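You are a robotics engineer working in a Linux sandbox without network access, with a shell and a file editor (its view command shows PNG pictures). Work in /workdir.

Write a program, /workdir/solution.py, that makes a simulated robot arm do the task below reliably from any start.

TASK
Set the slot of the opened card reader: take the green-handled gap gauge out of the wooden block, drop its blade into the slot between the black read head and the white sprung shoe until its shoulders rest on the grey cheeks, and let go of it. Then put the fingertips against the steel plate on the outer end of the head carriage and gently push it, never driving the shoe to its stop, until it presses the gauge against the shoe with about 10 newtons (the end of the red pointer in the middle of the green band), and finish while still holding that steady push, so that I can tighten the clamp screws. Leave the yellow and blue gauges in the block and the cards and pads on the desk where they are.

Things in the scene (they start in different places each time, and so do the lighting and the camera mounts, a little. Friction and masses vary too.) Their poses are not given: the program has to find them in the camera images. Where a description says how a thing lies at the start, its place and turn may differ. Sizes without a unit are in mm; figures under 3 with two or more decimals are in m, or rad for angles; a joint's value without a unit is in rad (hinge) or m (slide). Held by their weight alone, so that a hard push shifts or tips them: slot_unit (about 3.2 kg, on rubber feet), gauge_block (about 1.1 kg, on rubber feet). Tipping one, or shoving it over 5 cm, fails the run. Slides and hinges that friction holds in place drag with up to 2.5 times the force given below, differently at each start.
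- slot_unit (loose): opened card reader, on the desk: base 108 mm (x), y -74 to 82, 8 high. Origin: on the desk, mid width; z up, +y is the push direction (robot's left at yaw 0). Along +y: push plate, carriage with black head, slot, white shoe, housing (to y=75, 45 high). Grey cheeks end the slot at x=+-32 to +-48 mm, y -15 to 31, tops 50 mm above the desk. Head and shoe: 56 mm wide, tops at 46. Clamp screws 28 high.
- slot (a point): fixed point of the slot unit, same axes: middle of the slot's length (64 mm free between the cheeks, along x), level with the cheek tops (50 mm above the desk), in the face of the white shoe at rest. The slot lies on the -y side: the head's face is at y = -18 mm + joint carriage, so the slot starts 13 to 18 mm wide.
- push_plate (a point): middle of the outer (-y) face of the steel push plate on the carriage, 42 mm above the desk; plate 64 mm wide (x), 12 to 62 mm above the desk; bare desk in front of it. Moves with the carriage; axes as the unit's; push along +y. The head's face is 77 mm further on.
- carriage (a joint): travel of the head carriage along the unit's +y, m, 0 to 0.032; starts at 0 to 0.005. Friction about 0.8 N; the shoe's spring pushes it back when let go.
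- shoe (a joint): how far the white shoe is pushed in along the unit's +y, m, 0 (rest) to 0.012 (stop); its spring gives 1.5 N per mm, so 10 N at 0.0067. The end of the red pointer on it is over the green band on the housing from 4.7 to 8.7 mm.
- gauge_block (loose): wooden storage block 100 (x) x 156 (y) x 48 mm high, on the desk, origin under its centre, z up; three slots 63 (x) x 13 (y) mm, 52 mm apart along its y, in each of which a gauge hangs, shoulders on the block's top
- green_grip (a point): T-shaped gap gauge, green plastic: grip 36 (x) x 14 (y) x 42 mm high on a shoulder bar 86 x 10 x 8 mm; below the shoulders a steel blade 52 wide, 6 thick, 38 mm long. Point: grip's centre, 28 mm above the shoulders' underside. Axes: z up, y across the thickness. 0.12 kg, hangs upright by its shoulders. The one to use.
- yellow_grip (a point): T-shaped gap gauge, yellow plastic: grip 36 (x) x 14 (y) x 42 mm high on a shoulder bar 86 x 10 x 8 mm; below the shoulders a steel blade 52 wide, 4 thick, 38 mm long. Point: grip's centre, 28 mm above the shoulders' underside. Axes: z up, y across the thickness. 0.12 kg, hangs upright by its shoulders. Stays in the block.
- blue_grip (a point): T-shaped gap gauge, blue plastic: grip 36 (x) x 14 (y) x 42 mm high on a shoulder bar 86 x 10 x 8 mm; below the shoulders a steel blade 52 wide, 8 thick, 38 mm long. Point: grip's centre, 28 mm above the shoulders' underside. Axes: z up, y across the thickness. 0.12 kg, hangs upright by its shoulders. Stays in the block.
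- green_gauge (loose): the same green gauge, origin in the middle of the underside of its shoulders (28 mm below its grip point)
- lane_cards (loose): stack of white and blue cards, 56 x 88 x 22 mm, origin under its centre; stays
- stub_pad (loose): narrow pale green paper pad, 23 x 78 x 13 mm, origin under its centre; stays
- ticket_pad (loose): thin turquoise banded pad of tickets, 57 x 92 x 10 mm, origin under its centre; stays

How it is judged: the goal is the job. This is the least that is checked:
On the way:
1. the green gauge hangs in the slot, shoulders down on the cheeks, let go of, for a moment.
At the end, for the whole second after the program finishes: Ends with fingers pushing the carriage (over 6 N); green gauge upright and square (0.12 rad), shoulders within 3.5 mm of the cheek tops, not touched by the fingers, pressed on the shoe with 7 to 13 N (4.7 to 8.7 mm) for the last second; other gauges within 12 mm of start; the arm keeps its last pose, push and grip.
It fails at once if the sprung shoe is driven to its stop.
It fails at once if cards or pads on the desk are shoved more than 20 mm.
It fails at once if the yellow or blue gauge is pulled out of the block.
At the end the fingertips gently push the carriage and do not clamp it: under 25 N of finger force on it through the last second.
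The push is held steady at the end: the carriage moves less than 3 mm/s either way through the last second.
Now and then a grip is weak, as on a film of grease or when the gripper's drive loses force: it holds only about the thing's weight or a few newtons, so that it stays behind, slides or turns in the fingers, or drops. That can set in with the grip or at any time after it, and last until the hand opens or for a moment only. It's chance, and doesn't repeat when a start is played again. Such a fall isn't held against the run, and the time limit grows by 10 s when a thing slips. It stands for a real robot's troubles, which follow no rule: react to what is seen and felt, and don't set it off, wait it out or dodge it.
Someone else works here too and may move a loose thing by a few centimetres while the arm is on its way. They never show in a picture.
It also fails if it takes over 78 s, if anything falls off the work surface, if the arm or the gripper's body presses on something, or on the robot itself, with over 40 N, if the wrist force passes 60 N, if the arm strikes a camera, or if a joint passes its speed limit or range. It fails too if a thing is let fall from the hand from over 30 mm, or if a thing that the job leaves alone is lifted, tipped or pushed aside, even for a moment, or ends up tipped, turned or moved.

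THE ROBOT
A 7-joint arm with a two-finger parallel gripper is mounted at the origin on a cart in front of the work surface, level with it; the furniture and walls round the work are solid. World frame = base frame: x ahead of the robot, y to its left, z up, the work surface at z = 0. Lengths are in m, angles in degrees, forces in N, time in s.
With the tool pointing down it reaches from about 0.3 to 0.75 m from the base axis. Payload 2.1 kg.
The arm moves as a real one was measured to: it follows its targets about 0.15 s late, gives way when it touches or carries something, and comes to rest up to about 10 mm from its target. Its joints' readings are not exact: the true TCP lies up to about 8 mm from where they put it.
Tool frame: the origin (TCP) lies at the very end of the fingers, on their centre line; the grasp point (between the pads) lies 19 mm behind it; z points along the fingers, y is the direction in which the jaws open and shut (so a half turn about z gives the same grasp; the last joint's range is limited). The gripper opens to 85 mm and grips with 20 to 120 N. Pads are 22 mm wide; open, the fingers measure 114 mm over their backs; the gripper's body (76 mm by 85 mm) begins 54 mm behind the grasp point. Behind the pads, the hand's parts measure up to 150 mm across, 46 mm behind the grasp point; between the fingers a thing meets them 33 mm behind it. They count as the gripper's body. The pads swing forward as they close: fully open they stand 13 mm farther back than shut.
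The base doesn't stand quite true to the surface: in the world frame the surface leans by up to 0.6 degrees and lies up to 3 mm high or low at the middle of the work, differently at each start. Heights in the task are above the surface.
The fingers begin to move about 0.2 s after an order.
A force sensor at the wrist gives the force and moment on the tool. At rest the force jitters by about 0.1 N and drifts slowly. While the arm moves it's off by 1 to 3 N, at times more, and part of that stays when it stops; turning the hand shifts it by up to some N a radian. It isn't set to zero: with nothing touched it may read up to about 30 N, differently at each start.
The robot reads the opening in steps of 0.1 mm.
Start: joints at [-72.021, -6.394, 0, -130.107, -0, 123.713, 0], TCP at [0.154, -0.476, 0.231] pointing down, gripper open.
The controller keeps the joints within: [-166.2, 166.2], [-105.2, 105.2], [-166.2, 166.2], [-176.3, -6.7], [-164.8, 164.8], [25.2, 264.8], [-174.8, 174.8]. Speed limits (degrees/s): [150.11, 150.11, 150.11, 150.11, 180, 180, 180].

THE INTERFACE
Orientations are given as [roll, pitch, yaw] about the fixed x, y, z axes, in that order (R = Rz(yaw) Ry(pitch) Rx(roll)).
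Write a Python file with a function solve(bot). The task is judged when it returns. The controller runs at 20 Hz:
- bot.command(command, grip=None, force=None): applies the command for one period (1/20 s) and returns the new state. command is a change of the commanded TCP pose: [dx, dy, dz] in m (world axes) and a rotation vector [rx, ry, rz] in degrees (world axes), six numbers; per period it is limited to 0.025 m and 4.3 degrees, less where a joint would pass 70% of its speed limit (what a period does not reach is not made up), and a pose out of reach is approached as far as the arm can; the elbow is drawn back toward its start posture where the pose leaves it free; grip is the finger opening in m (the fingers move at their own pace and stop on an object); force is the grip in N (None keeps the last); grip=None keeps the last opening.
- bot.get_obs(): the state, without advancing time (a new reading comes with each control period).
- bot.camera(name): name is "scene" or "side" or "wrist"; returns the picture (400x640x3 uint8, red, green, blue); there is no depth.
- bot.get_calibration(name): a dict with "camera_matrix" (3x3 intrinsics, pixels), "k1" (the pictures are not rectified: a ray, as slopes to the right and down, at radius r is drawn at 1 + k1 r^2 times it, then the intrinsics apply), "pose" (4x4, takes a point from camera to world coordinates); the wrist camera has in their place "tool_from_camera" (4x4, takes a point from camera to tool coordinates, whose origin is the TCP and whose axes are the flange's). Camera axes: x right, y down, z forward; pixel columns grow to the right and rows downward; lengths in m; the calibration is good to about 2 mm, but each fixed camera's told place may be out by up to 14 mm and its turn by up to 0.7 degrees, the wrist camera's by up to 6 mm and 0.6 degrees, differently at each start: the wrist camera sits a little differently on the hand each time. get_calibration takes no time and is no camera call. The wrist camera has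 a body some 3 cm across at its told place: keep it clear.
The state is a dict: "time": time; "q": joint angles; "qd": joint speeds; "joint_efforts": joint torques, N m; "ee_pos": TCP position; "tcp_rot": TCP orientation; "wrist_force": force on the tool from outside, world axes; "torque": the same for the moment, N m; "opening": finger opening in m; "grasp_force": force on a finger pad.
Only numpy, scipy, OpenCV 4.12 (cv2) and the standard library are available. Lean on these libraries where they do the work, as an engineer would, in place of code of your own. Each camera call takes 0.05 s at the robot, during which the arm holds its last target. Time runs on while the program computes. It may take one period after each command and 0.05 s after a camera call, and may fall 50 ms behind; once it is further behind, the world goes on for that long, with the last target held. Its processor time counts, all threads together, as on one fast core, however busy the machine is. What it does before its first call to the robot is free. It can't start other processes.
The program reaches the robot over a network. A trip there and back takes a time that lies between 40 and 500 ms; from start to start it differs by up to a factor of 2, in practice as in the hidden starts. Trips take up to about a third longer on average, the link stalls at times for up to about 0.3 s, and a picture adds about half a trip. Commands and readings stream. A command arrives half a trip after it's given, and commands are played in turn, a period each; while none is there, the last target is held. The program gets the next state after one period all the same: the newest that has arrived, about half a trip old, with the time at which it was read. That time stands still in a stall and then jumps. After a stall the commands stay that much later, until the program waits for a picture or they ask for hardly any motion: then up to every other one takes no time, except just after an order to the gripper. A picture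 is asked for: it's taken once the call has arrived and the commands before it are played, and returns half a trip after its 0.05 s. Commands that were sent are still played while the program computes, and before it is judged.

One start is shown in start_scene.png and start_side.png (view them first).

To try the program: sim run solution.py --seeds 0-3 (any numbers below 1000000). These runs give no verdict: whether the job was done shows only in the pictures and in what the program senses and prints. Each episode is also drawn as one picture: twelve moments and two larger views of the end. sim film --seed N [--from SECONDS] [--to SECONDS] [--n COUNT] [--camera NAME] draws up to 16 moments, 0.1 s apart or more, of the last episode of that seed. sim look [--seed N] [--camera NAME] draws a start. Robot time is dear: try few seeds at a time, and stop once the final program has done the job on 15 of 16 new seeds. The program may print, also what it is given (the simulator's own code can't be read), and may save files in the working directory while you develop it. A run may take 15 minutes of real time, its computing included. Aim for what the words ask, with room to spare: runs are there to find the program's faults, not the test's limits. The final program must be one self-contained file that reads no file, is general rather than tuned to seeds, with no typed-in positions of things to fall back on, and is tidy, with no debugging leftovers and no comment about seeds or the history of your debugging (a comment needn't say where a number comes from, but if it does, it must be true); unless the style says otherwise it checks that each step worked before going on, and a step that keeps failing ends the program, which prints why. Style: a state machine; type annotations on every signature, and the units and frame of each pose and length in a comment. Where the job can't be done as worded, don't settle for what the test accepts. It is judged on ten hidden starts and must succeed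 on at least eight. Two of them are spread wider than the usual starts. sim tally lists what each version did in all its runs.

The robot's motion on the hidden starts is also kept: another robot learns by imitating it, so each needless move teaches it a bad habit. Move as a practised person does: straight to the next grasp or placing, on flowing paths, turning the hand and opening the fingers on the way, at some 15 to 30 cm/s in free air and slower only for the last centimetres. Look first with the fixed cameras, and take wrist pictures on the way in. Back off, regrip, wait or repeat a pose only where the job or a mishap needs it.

View /workdir/start_scene.png

View /workdir/start_side.png

```bash
cd /workdir; ls -la; sim --help; sim run --help; sim look --help; sim film --help; nproc; python3 -V
```

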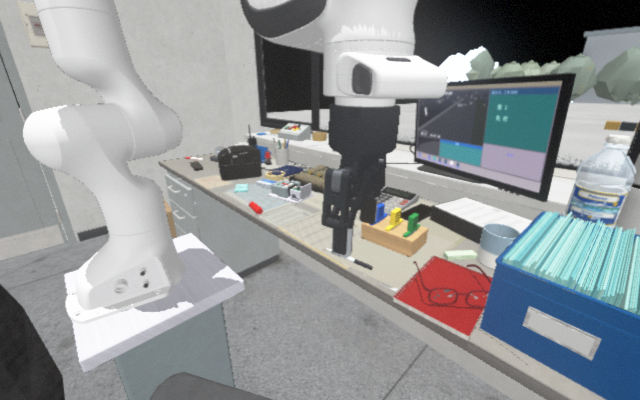

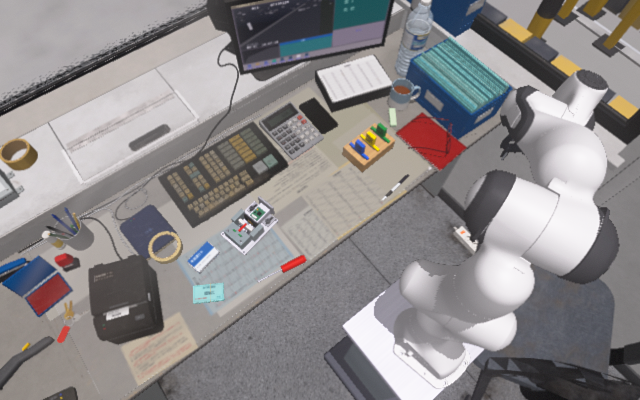

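```text
total 812
drwxr-xr-x  3 agent agent   4096 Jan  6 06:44 .
drwxr-xr-x 23 root  root    4096 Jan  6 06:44 ..
drwxr-xr-x  2 agent agent   4096 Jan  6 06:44 pics
-rw-r--r--  1 agent agent 408865 Jan  1  1970 start_scene.png
-rw-r--r--  1 agent agent 405926 Jan  1  1970 start_side.png
usage: sim [-h] {run,look,film,tally} ...

positional arguments:
  {run,look,film,tally}

options:
  -h, --help            show this help message and exit
usage: sim run [-h] [--seeds SEEDS] [--film] program

positional arguments:
  program

options:
  -h, --help     show this help message and exit
  --seeds SEEDS
  --film
usage: sim look [-h] [--seed SEED] [--camera CAMERA]

options:
  -h, --help       show this help message and exit
  --seed SEED
  --camera CAMERA
usage: sim film [-h] [--seed SEED] [--from START] [--to STOP] [--n N]
                [--camera CAMERA]

options:
  -h, --help       show this help message and exit
  --seed SEED
  --from START
  --to STOP
  --n N
  --camera CAMERA
4
Python 3.13.15
```

```bash
cd /workdir; mkdir -p d; cat > grab.py <<'E'
import numpy as np, cv2, pickle, time, os, glob
def solve(bot):
    o=bot.get_obs()
    cal={n:bot.get_calibration(n) for n in ("scene","side","wrist")}
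    im={n:bot.camera(n) for n in cal}
    np.set_printoptions(precision=4,suppress=True)
    print(o, bot.get_obs()['time'], cal['side']['pose'][:3,3])
    pickle.dump((o,cal,im),open(f"d/g_{time.time():.3f}.pkl","wb"))
    if len(glob.glob('d/g_*'))<2: print(cal)
E
time sim run grab.py --seeds 0-7; ls d pics; sim look --seed 1 --camera wrist
```

```text
seed 0: ran (1.75 s)
  peaks (forces smoothed over 0.04 s; joint_speed as a share of its limit): {'wrist_N': 0.06, 'joint_speed': 0.0}
  printed:
    {'time': 0.0, 'q': array([ -72.0222,   -6.4362,    0.0027, -130.1597,   -0.    ,  123.7027,
              0.0026]), 'qd': array([-0.0984, -0.031 , -0.067 ,  0.0122,  0.0585,  0.134 ,  0.0471]), 'joint_efforts': array([ -0.057 , -26.5926,  -0.1343,  22.9727,   0.6624,   2.4357,
            -0.0132]), 'ee_pos': array([ 0.1542, -0.4752,  0.2313]), 'tcp_rot': array([179.9997,   0.0208, -72.0222]), 'wrist_force': array([  3.7639,   7.3184, -12.2638]), 'torque': array([ 0.2348, -0.0086,  0.0649]), 'grasp_force': 0.0, 'opening': 0.085386} 0.4167 [0.004  0.3905 1.2242]
seed 1: ran (1.63 s)
  peaks (forces smoothed over 0.04 s; joint_speed as a share of its limit): {'wrist_N': 0.04, 'joint_speed': 0.0}
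  printed:
    {'time': 0.0, 'q': array([ -72.0205,   -6.4348,    0.0003, -130.1615,    0.0005,  123.7072,
             -0.0007]), 'qd': array([-0.083 , -0.0291,  0.1145,  0.0751,  0.0745,  0.0758,  0.0317]), 'joint_efforts': array([  0.2043, -26.6594,   0.1588,  22.9644,   0.6803,   2.4354,
            -0.0135]), 'ee_pos': array([ 0.1542, -0.4752,  0.2312]), 'tcp_rot': array([-179.9997,    0.0195,  -72.0197]), 'wrist_force': array([ 1.1131, -6.9168, -3.1608]), 'torque': array([ 0.0191, -0.0124,  0.0165]), 'grasp_force': 0.0, 'opening': 0.085386} 0.3167 [0.0319 0.4021 1.2471]
seed 2: ran (1.77 s)
  peaks (forces smoothed over 0.04 s; joint_speed as a share of its limit): {'wrist_N': 0.06, 'joint_speed': 0.0}
  printed:
    {'time': 0.0, 'q': array([ -72.0182,   -6.4346,    0.0015, -130.1599,   -0.0014,  123.7085,
              0.0004]), 'qd': array([ 0.0558,  0.0361,  0.091 , -0.0809,  0.0492,  0.0016,  0.0518]), 'joint_efforts': array([ -0.1187, -26.5725,  -0.2202,  22.9787,   0.667 ,   2.4385,
            -0.0329]), 'ee_pos': array([ 0.1543, -0.4753,  0.2312]), 'tcp_rot': array([179.9987,   0.0167, -72.0164]), 'wrist_force': array([ -0.2807,  -2.6851, -10.5084]), 'torque': array([ 0.0599, -0.1547,  0.0365]), 'grasp_force': 0.0, 'opening': 0.085386} 0.4333 [0.0267 0.3927 1.2412]
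seed 3: ran (1.74 s)
  peaks (forces smoothed over 0.04 s; joint_speed as a share of its limit): {'wrist_N': 0.05, 'joint_speed': 0.0}
  printed:
    {'time': 0.0, 'q': array([ -72.0199,   -6.4351,    0.0013, -130.1603,    0.0028,  123.7064,
              0.001 ]), 'qd': array([ 0.0079,  0.0578, -0.0174, -0.0431, -0.0035, -0.0488,  0.0148]), 'joint_efforts': array([ -0.276 , -26.7288,  -0.4031,  22.9046,   0.6614,   2.4362,
            -0.0087]), 'ee_pos': array([ 0.1543, -0.4752,  0.2312]), 'tcp_rot': array([-179.9978,    0.0188,  -72.0211]), 'wrist_force': array([ 3.4361, -0.0467,  0.2566]), 'torque': array([-0.0051, -0.048 ,  0.0222]), 'grasp_force': 0.0, 'opening': 0.085386} 0.4083 [-0.0091  0.3989  1.2316]
    {'scene': {'camera_matrix': array([[281.3256,   0.    , 320.9039],
           [  0.    , 281.3256, 194.7058],
           [  0.    ,   0.    ,   1.    ]]), 'k1': -0.0018041800647615167, 'pose': array([[ 0.7492, -0.1918,  0.634 , -0.1091],
           [-0.6615, -0.2649,  0.7016, -0.6639],
           [ 0.0334, -0.945 , -0.3253,  0.3914],
           [ 0.    ,  0.    ,  0.    ,  1.    ]])}, 'side': {'camera_matrix': array([[421.7746,   0.    , 309.341 ],
           [  0.    , 421.7746, 195.6883],
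           [  0.    ,   0.    ,   1.    ]]), 'k1': -0.01784134903684681, 'pose': array([[-0.5751, -0.7146,  0.3982, -0.0091],
           [-0.818 ,  0.4947, -0.2936,  0.3989],
           [ 0.0128, -0.4946, -0.869 ,  1.2316],
           [ 0.    ,  0.    ,  0.    ,  1.    ]])}, 'wrist': {'camera_matrix': array([[421.3966,   0.    , 316.8017],
           [  0.    , 421.3966, 196.8473],
           [  0.    ,   0.    ,   1.    ]]), 'k1': 0.020431523340184787, 'tool_from_camera': array([[-0.0009,  0.9469,  0.3215, -0.0816],
           [-1.    , -0.0008, -0.0007, -0.018 ],
           [-0.0004, -0.3215,  0.9469, -0.143 ],
           [ 0.    ,  0.    ,  0.    ,  1.    ]])}}
seed 4: ran (1.77 s)
  peaks (forces smoothed over 0.04 s; joint_speed as a share of its limit): {'wrist_N': 0.06, 'joint_speed': 0.0}
  printed:
    {'time': 0.0, 'q': array([ -72.0201,   -6.4348,    0.0009, -130.1589,    0.0008,  123.7063,
             -0.0027]), 'qd': array([-0.0275, -0.0769, -0.0459, -0.0003,  0.0164,  0.022 ,  0.1592]), 'joint_efforts': array([  0.1579, -26.7404,   0.0797,  22.9293,   0.6587,   2.4499,
            -0.0373]), 'ee_pos': array([ 0.1542, -0.4753,  0.2312]), 'tcp_rot': array([-179.9994,    0.0179,  -72.0169]), 'wrist_force': array([-8.5143, -0.6822, -2.5927]), 'torque': array([-0.0295,  0.2279,  0.0777]), 'grasp_force': 0.0, 'opening': 0.085386} 0.4333 [0.0175 0.4022 1.2494]
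seed 5: ran (1.63 s)
  peaks (forces smoothed over 0.04 s; joint_speed as a share of its limit): {'wrist_N': 0.05, 'joint_speed': 0.0}
  printed:
    {'time': 0.0, 'q': array([ -72.0197,   -6.4363,    0.0005, -130.1625,    0.0011,  123.704 ,
             -0.0032]), 'qd': array([-0.0458, -0.1065,  0.0395, -0.0241,  0.0488, -0.1189, -0.0452]), 'joint_efforts': array([ -0.0697, -26.5353,  -0.1629,  22.9727,   0.6563,   2.4384,
            -0.0058]), 'ee_pos': array([ 0.1542, -0.4752,  0.2312]), 'tcp_rot': array([-179.9991,    0.0222,  -72.0166]), 'wrist_force': array([ 1.7097, -8.6207, -1.6729]), 'torque': array([-0.5809, -0.0608, -0.2648]), 'grasp_force': 0.0, 'opening': 0.085386} 0.3167 [0.0283 0.3799 1.2362]
seed 6: ran (1.63 s)
  peaks (forces smoothed over 0.04 s; joint_speed as a share of its limit): {'wrist_N': 0.04, 'joint_speed': 0.0}
  printed:
    {'time': 0.0, 'q': array([ -72.0223,   -6.4367,    0.0004, -130.1609,   -0.0019,  123.7083,
             -0.0003]), 'qd': array([ 0.0081, -0.0542, -0.0179,  0.0168,  0.0101, -0.0382,  0.0132]), 'joint_efforts': array([  0.174 , -26.6137,   0.0961,  22.9624,   0.6491,   2.4429,
            -0.0263]), 'ee_pos': array([ 0.1542, -0.4753,  0.2313]), 'tcp_rot': array([179.9983,   0.0158, -72.0205]), 'wrist_force': array([-3.855 ,  9.7123,  1.0881]), 'torque': array([ 0.3047,  0.1519, -0.2754]), 'grasp_force': 0.0, 'opening': 0.085386} 0.3167 [0.0122 0.3976 1.2565]
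seed 7: ran (1.67 s)
  peaks (forces smoothed over 0.04 s; joint_speed as a share of its limit): {'wrist_N': 0.07, 'joint_speed': 0.0}
  printed:
    {'time': 0.0, 'q': array([ -72.0217,   -6.4345,    0.0008, -130.1633,    0.0008,  123.7046,
             -0.0004]), 'qd': array([ 0.0071,  0.0239,  0.0751, -0.0336,  0.0371,  0.0225, -0.0512]), 'joint_efforts': array([ -0.1675, -26.5791,  -0.3267,  23.0006,   0.6559,   2.4182,
            -0.0115]), 'ee_pos': array([ 0.1542, -0.4752,  0.2312]), 'tcp_rot': array([-179.9994,    0.0242,  -72.021 ]), 'wrist_force': array([ 2.0359, -6.8261,  0.7659]), 'torque': array([-0.167 , -0.0522, -0.0568]), 'grasp_force': 0.0, 'opening': 0.085386} 0.35 [-0.0021  0.3728  1.2204]
8 run
d:
g_1799217910.004.pkl
g_1799217910.256.pkl
g_1799217910.331.pkl
g_1799217910.447.pkl
g_1799217931.306.pkl
g_1799217932.014.pkl
g_1799217932.698.pkl
g_1799217933.710.pkl

pics:
picture: /workdir/pics/look_1.png

real	0m46.793s
user	0m0.093s
sys	0m0.024s
```

```bash
cd /workdir; cat > v.py <<'E'
import pickle,glob,cv2,numpy as np
fs=sorted(glob.glob('d/g_*'))
T=[];S=[]
for f in fs:
    o,cal,im=pickle.load(open(f,'rb'))
    T.append(cv2.resize(im['side'][80:320,150:470,::-1],None,fx=2,fy=2,interpolation=cv2.INTER_CUBIC))
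    S.append(cv2.resize(im['scene'][130:310,200:520,::-1],None,fx=2,fy=2,interpolation=cv2.INTER_CUBIC))
cv2.imwrite('a.png',np.vstack([np.hstack(T[i:i+3]) for i in (0,3)]+[np.hstack(T[6:8]+[T[0]*0])]))
cv2.imwrite('b.png',np.vstack([np.hstack(S[i:i+2]) for i in (0,2,4,6)]))
E
python3 v.py
```

View /workdir/a.png

View /workdir/b.png

View /workdir/pics/look_1.png

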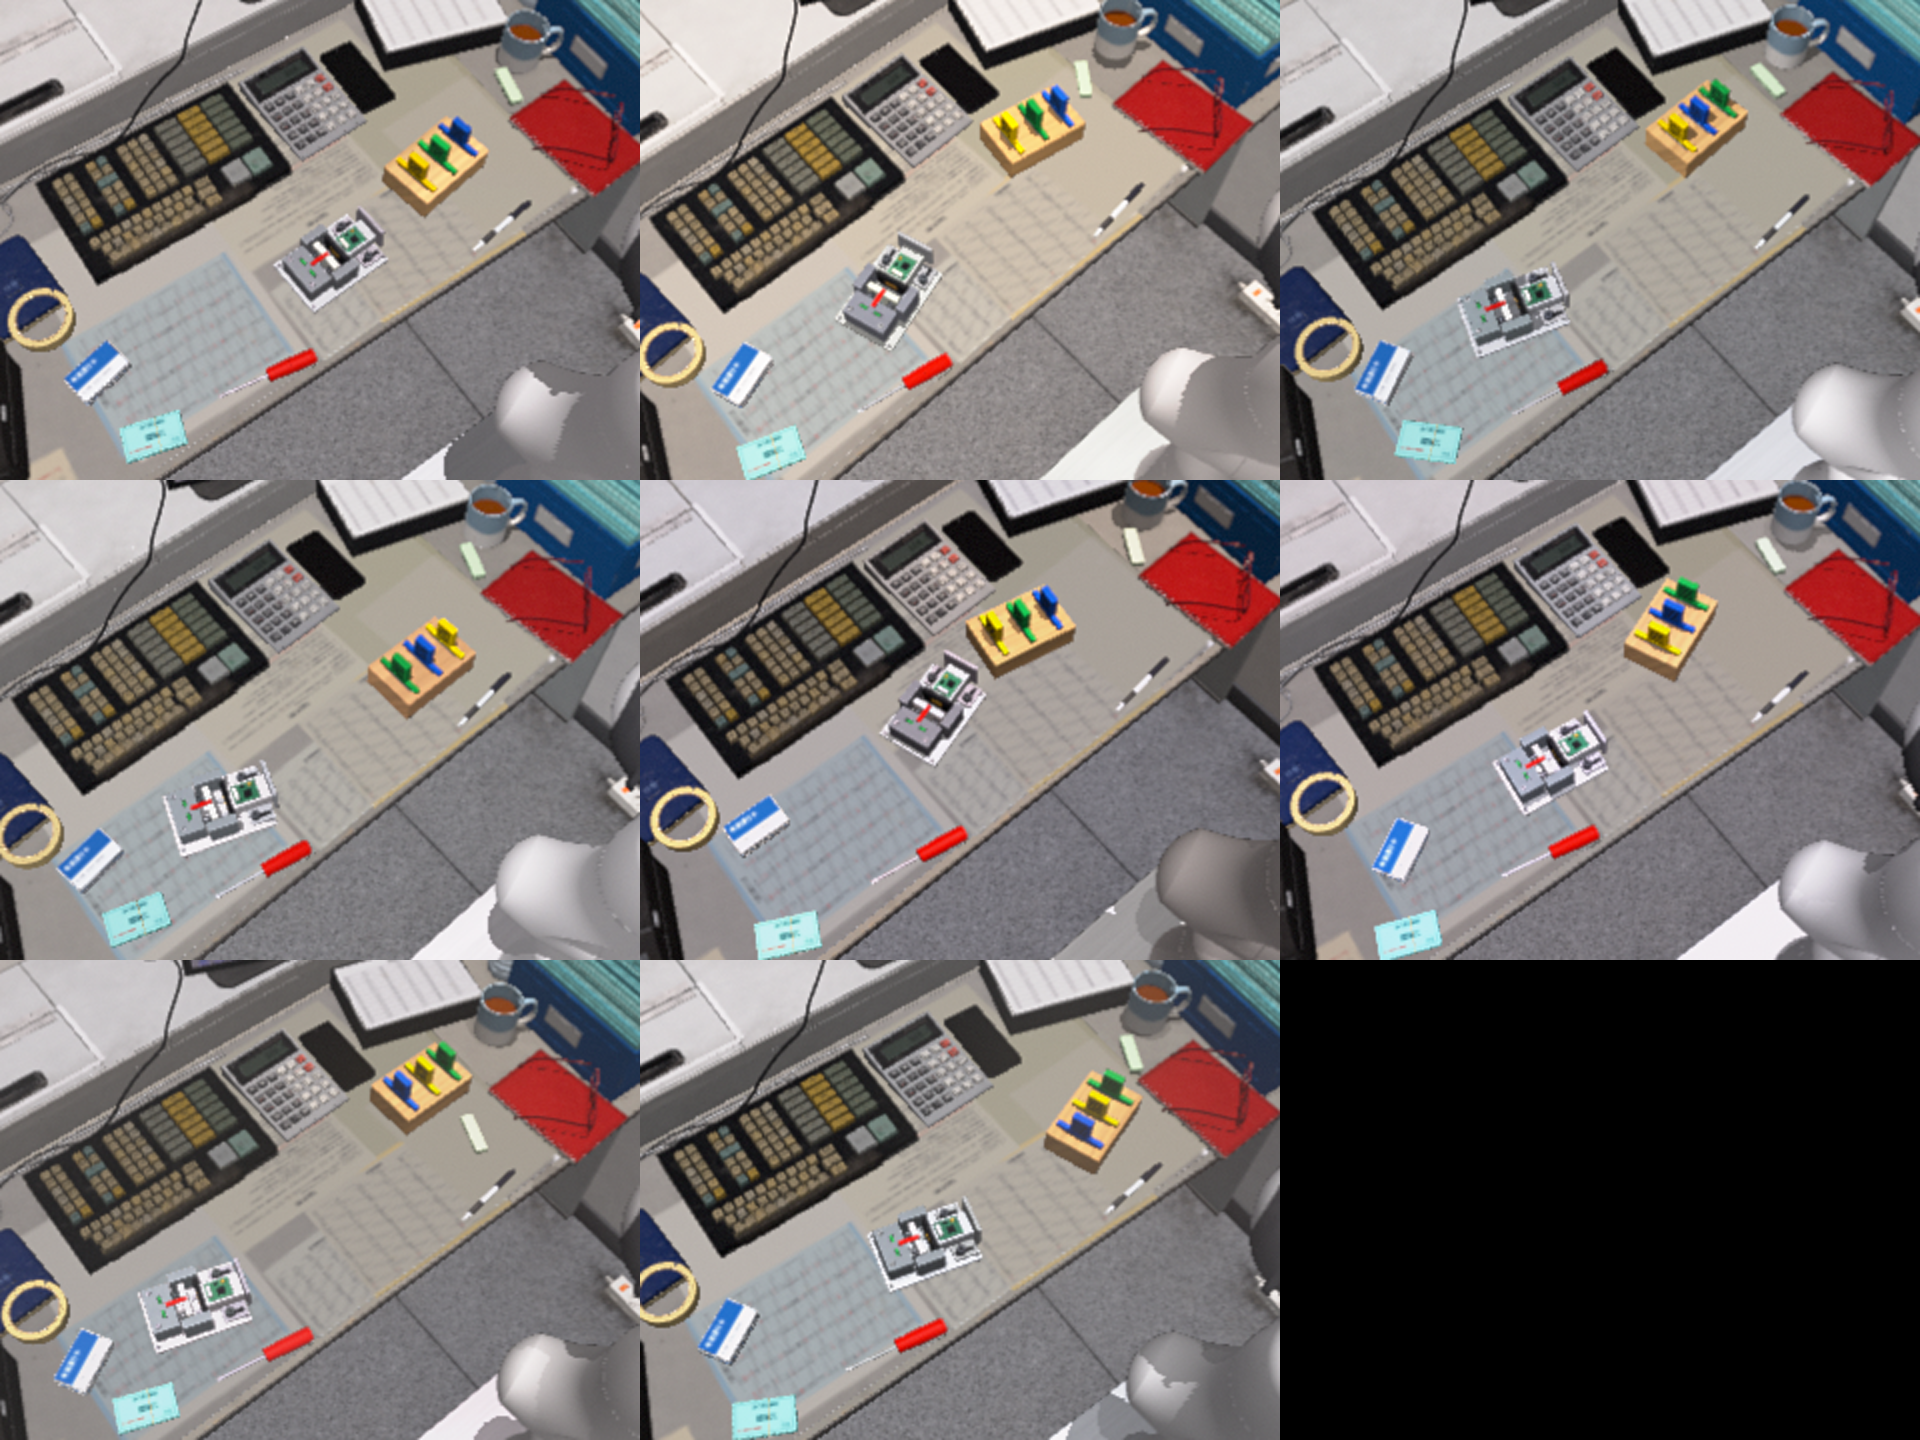

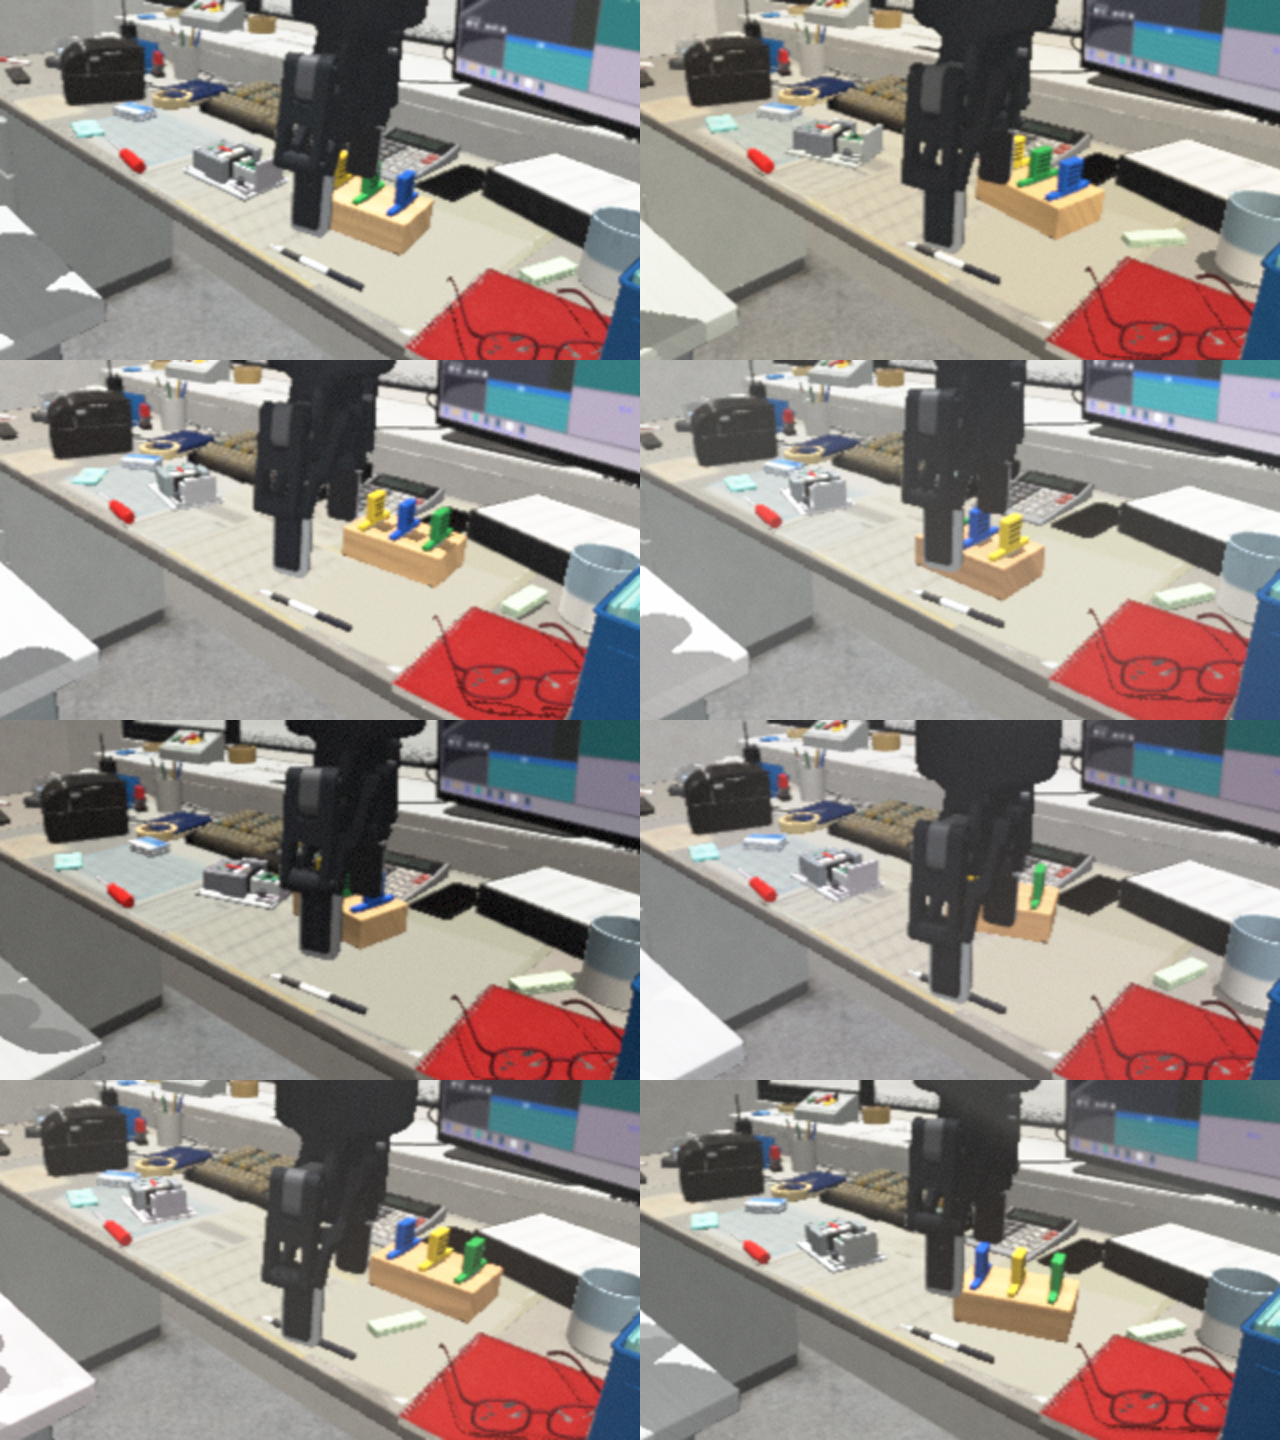

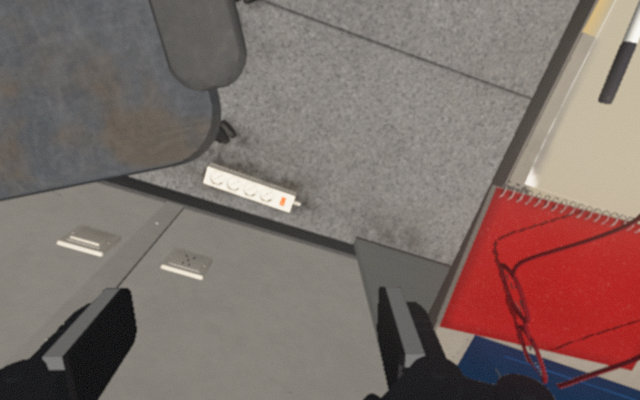

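```bash
cd /workdir; cat > common.py <<'E'
import numpy as np, cv2, pickle, time, glob
from scipy.spatial.transform import Rotation as Rot
np.set_printoptions(precision=4,suppress=True,linewidth=160)
def proj(cal,T,P):
    c=(np.asarray(P)-T[:3,3])@T[:3,:3]; s=c[...,:2]/c[...,2:]
    s=s*(1+cal['k1']*(s**2).sum(-1,keepdims=True)); K=cal['camera_matrix']
    return s*K[0,0]+K[:2,2]
def ortho(img,cal,T,z,x0,x1,y0,y1,res):
    X,Y=np.meshgrid(np.arange(x0,x1,res),np.arange(y0,y1,res),indexing='ij')
    uv=proj(cal,T,np.stack([X,Y,X*0+z],-1)).astype(np.float32)
    return cv2.remap(img,uv[...,0],uv[...,1],cv2.INTER_LINEAR)
def tool(o):
    T=np.eye(4);T[:3,:3]=Rot.from_euler('xyz',o['tcp_rot'],degrees=True).as_matrix();T[:3,3]=o['ee_pos'];return T
def blobs(m,amin):
    n,l,s,c=cv2.connectedComponentsWithStats(m.astype(np.uint8))
    return [(s[i,4],np.array([.3+c[i,1]*.002,-.45+c[i,0]*.002])) for i in range(1,n) if s[i,4]>=amin]
def rough(img,cal):
    h=cv2.cvtColor(ortho(img,cal,cal['pose'],.07,.3,.7,-.45,.35,.002),cv2.COLOR_RGB2HSV).astype(int)
    H,S,V=h[...,0],h[...,1],h[...,2]
    g=blobs((H>55)&(H<80)&(S>130)&(V>40),30);y=blobs((H>21)&(H<33)&(S>180)&(V>90),60);b=blobs((H>104)&(H<120)&(S>160)&(V>70),60)
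    best=min(((np.linalg.norm(a[1]-c[1])+np.linalg.norm(a[1]-d[1])+np.linalg.norm(c[1]-d[1]),a[1],c[1],d[1]) for a in g for c in y for d in b),key=lambda t:t[0])
    P=np.array(best[1:]);P=P[np.argsort(P[:,1])];d=P[2]-P[0]
    h=cv2.cvtColor(ortho(img,cal,cal['pose'],.045,.3,.7,-.45,.35,.002),cv2.COLOR_RGB2HSV).astype(int)
    H,S,V=h[...,0],h[...,1],h[...,2]
    g=[q for q in blobs((H>55)&(H<90)&(S>80)&(V>40),40) if np.linalg.norm(q[1]-best[1])>.04];r=blobs(((H>172)|(H<8))&(S>120)&(V>90),10)
    u=min(((abs(np.linalg.norm(a[1]-c[1])-.075),a[1],c[1]) for a in g for c in r),key=lambda t:t[0])
    e=u[2]-u[1]
    return best[1],np.arctan2(-d[0],d[1]),u[1]+e*.65,np.arctan2(-e[0],e[1])
E
python3 - <<'E'
from common import *
for f in sorted(glob.glob('d/g_*')):
    o,cal,im=pickle.load(open(f,'rb'));print(rough(im['side'],cal['side']))
E
cat common.py > survey.py; cat >> survey.py <<'E'
def solve(bot):
    o=bot.get_obs(); cal={n:bot.get_calibration(n) for n in ("scene","side","wrist")}
    pics=[];log=[]
    def pic(n,tag):
        a=bot.get_obs();im=bot.camera(n);pics.append((n,tag,a,bot.get_obs(),im));return im
    pic('wrist','start')
    g,gy,u,uy=rough(pic('side','start'),cal['side']);print(g,gy,u,uy)
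    st={'p':o['ee_pos'].copy(),'R':Rot.from_euler('xyz',o['tcp_rot'],degrees=True)}
    def go(p,yaw,T,grip=None,tilt=0,hold=12,pics_at=()):
        R=Rot.from_euler('z',yaw)*Rot.from_euler('x',np.pi+tilt);p0=st['p'].copy();R0=st['R'];rv=(R*R0.inv()).as_rotvec();n=int(T*20)
        for i in range(1,n+hold+1):
            t=min(i/n,1);s=t**3*(10-15*t+6*t*t);pn=p0+(np.array(p)-p0)*s;Rn=Rot.from_rotvec(rv*s)*R0
            ob=bot.command(np.r_[pn-st['p'],(Rn*st['R'].inv()).as_rotvec(degrees=True)],grip=grip);st['p']=pn;st['R']=Rn
            log.append((pn,Rn.as_rotvec(),ob))
            if i in pics_at: pic('wrist','moving')
        print(np.round(ob['time'],2),'err mm',(ob['ee_pos']-pn)*1e3,(Rot.from_euler('xyz',ob['tcp_rot'],degrees=True)*R.inv()).as_rotvec(degrees=True),ob['wrist_force'],ob['opening'])
    go([*g,.2],gy,2.5,pics_at=(30,40));pic('wrist','b1')
    go([*g,.13],gy,1,grip=.04);pic('wrist','b2')
    go([*u,.2],uy,2,grip=.085,pics_at=(20,30));pic('wrist','u1')
    go([*u,.11],uy,1);pic('wrist','u2')
    go([*u,.11],uy+np.pi/2,2);pic('wrist','u3')
    go([*u,.11],uy-np.pi/2,3.5);pic('wrist','u4')
    e=np.array([-np.sin(uy),np.cos(uy)])
    go([*(u-.06*e),.12],uy,2,grip=0,tilt=.35);pic('wrist','u5')
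    go([*(u+np.array([.06,0])),.11],uy,1.5,grip=.085);pic('wrist','u6')
    for d in ([.002,0,0],[.002,0,0],[.002,0,0],[0,.002,0],[0,.002,0],[0,.002,0],[0,0,.002],[0,0,.002],[0,0,.002]):
        go(st['p']+d,uy,.1)
    pickle.dump((cal,pics,log),open(f"d/s_{time.time():.3f}.pkl","wb"))
E
sim run survey.py --seeds 0-1
```

```text
(array([ 0.5379, -0.2479]), np.float64(0.14573254770746738), array([0.4948, 0.0033]), np.float64(-0.022930117340319734))
(array([ 0.586 , -0.2682]), np.float64(-0.1469666206659511), array([0.5127, 0.1169]), np.float64(0.2525202856577345))
(array([ 0.6282, -0.3084]), np.float64(0.08868827551956582), array([0.552 , 0.1945]), np.float64(-0.3754625506311928))
(array([ 0.4774, -0.1587]), np.float64(-0.00023052290242892663), array([0.4962, 0.1979]), np.float64(-0.4163024750765361))
(array([ 0.5838, -0.1716]), np.float64(-0.17799343783213925), array([0.5619, 0.0342]), np.float64(0.2420117912255444))
(array([ 0.6223, -0.2423]), np.float64(0.4204076627208089), array([0.5186, 0.1205]), np.float64(-0.17584449531190938))
(array([ 0.6297, -0.3506]), np.float64(0.1322625957775466), array([0.5132, 0.2401]), np.float64(-0.37948994140562237))
(array([ 0.5559, -0.3096]), np.float64(0.6257394040767094), array([0.4996, 0.0807]), np.float64(-0.3433414041632536))
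seed 0: ran (30.12 s)
  peaks (forces smoothed over 0.04 s; joint_speed as a share of its limit): {'wrist_N': 3.78, 'joint_speed': 0.68}
  printed:
    [ 0.4774 -0.1587] -0.00023052290242892663 [0.4962 0.1979] -0.4163024750765361
    3.67 err mm [-4.7483  3.6059  0.9321] [ 0.6326  0.2295 -0.9293] [  1.3055   6.3488 -12.3578] 0.085386
    5.42 err mm [-2.9367  2.9135  0.0159] [1.1448 0.7953 0.1298] [  1.2744   6.3457 -12.2526] 0.040033
    8.47 err mm [-0.9471  0.4573 -0.5177] [ 0.9442 -0.7461  0.6012] [  1.7481   6.991  -12.1361] 0.08498700000000001
    10.22 err mm [-4.4098 -1.0673 -1.0986] [0.2144 1.4379 0.514 ] [  1.7906   6.9503 -12.0988] 0.08498700000000001
    12.99 err mm [-3.8926 -0.3517 -1.0079] [ 0.0552  1.2272 -0.9636] [  1.604    3.7263 -12.1486] 0.08498700000000001
    17.25 err mm [-4.2543 -0.0605 -8.2501] [ -0.8168   0.1226 -18.4237] [  5.2986   5.8222 -12.3437] 0.08498700000000001
    20.0 err mm [-31.1676  52.3211 -34.4123] [ -0.6944  14.9038 -84.8813] [  5.0274   6.7971 -11.9982] 0.0
    22.26 err mm [-48.7469  61.172  -35.3075] [-10.3162 -14.4129 -85.2753] [  4.9155   6.6608 -12.6486] 0.08498700000000001
    23.12 err mm [-50.225   60.9199 -35.2745] [-10.3198 -14.4027 -85.3566] [  4.9753   6.7036 -12.6224] 0.08498700000000001
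    23.82 err mm [-51.6675  60.653  -35.3542] [-10.3414 -14.401  -85.4398] [  4.9062   6.6365 -12.6091] 0.08498700000000001
    24.52 err mm [-52.9345  60.9813 -35.5541] [-10.3736 -14.4013 -85.5215] [  4.9477   6.5177 -12.54  ] 0.08498700000000001
    25.22 err mm [-52.7198  61.1701 -35.5937] [-10.3606 -14.4074 -85.4537] [  5.0352   6.4589 -12.5943] 0.08498700000000001
    25.92 err mm [-52.5926  61.1608 -35.5842] [-10.3416 -14.4153 -85.3778] [  4.9792   6.5365 -12.5964] 0.08498700000000001
    26.62 err mm [-52.4792  61.169  -35.5914] [-10.3257 -14.4135 -85.3114] [  4.8755   6.4568 -12.7131] 0.08498700000000001
    27.32 err mm [-52.2935  61.088  -37.5673] [-10.3263 -14.4102 -85.3389] [  4.8739   6.4846 -12.708 ] 0.08498700000000001
    28.02 err mm [-52.0145  61.3786 -38.9363] [-10.2507 -14.3959 -85.3612] [  4.8383   6.5366 -12.8217] 0.08498700000000001
    28.72 err mm [-51.5379  62.0231 -38.8279] [-10.0776 -14.4009 -85.3901] [  5.096    6.5873 -12.6586] 0.08498700000000001
seed 1: ran (29.54 s)
  peaks (forces smoothed over 0.04 s; joint_speed as a share of its limit): {'wrist_N': 3.98, 'joint_speed': 0.69}
  printed:
    [ 0.586  -0.2682] -0.1469666206659511 [0.5127 0.1169] 0.2525202856577345
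    3.54 err mm [ 0.1855  0.1908 -0.7808] [-0.4266 -0.952  -0.6729] [ 1.551  -5.2072 -3.3487] 0.085386
    5.25 err mm [-4.1823 -0.3898 -0.8485] [-0.1733  1.2398 -0.4026] [ 1.6494 -5.2872 -3.1009] 0.040033
    8.2 err mm [ 5.5947 -1.744  -4.066 ] [-0.4131 -0.5436  0.8049] [ 1.5497 -4.601  -3.222 ] 0.08498700000000001
    9.92 err mm [-3.893  -0.4648 -1.2778] [0.3678 1.2562 0.5854] [ 1.3495 -4.878  -3.0958] 0.08498700000000001
    12.63 err mm [-3.9375  0.8593 -1.2313] [ 0.3085  1.2024 -0.99  ] [-0.6006 -4.4013 -2.8144] 0.08498700000000001
    16.85 err mm [-40.7946  40.1483 -11.4698] [ -2.4864   0.3995 -42.8482] [-0.0414 -7.1035 -3.2763] 0.08498700000000001
    19.57 err mm [-382.0625  279.885    48.5495] [ -2.3144   6.9055 -76.2514] [ 1.2681 -7.0151 -3.173 ] 0.0
    21.78 err mm [-389.7063  280.3807   50.95  ] [  5.1332 -17.5719 -74.475 ] [ 0.9429 -6.4811 -2.7607] 0.08498700000000001
    22.6 err mm [-391.248   279.9148   50.935 ] [  5.0892 -17.6948 -74.4897] [ 0.9451 -6.4458 -2.6447] 0.08498700000000001
    23.3 err mm [-392.8482  279.9882   50.9566] [  5.0599 -17.7008 -74.5546] [ 0.9802 -6.3935 -2.7038] 0.08498700000000001
    24.0 err mm [-394.4415  279.9756   50.9594] [  5.0236 -17.7288 -74.6046] [ 0.9926 -6.3158 -2.6538] 0.08498700000000001
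    24.7 err mm [-393.6968  278.2814   51.0481] [  4.9674 -17.7055 -74.7389] [ 0.9259 -6.3894 -2.7118] 0.08498700000000001
    25.4 err mm [-393.7194  277.2665   50.9525] [  4.8707 -17.6628 -74.7792] [ 1.0553 -6.4239 -2.6958] 0.08498700000000001
    26.1 err mm [-394.1817  276.824    50.6233] [  4.7174 -17.6157 -74.7745] [ 1.0873 -6.4882 -2.7726] 0.08498700000000001
    26.8 err mm [-394.0275  277.0172   48.6517] [  4.7003 -17.6011 -74.8081] [ 1.02   -6.5923 -2.721 ] 0.08498700000000001
    27.5 err mm [-394.0304  277.4612   46.9269] [  4.7059 -17.5656 -74.8252] [ 1.0158 -6.5825 -2.7731] 0.08498700000000001
    28.2 err mm [-393.8918  278.4641   46.9524] [  4.943  -17.4139 -74.8813] [ 1.1191 -6.4368 -2.87  ] 0.08498700000000001
seed 0 drawn, picture: /workdir/pics/film_10_0.png
seed 1 drawn, picture: /workdir/pics/film_10_1.png
2 run
```

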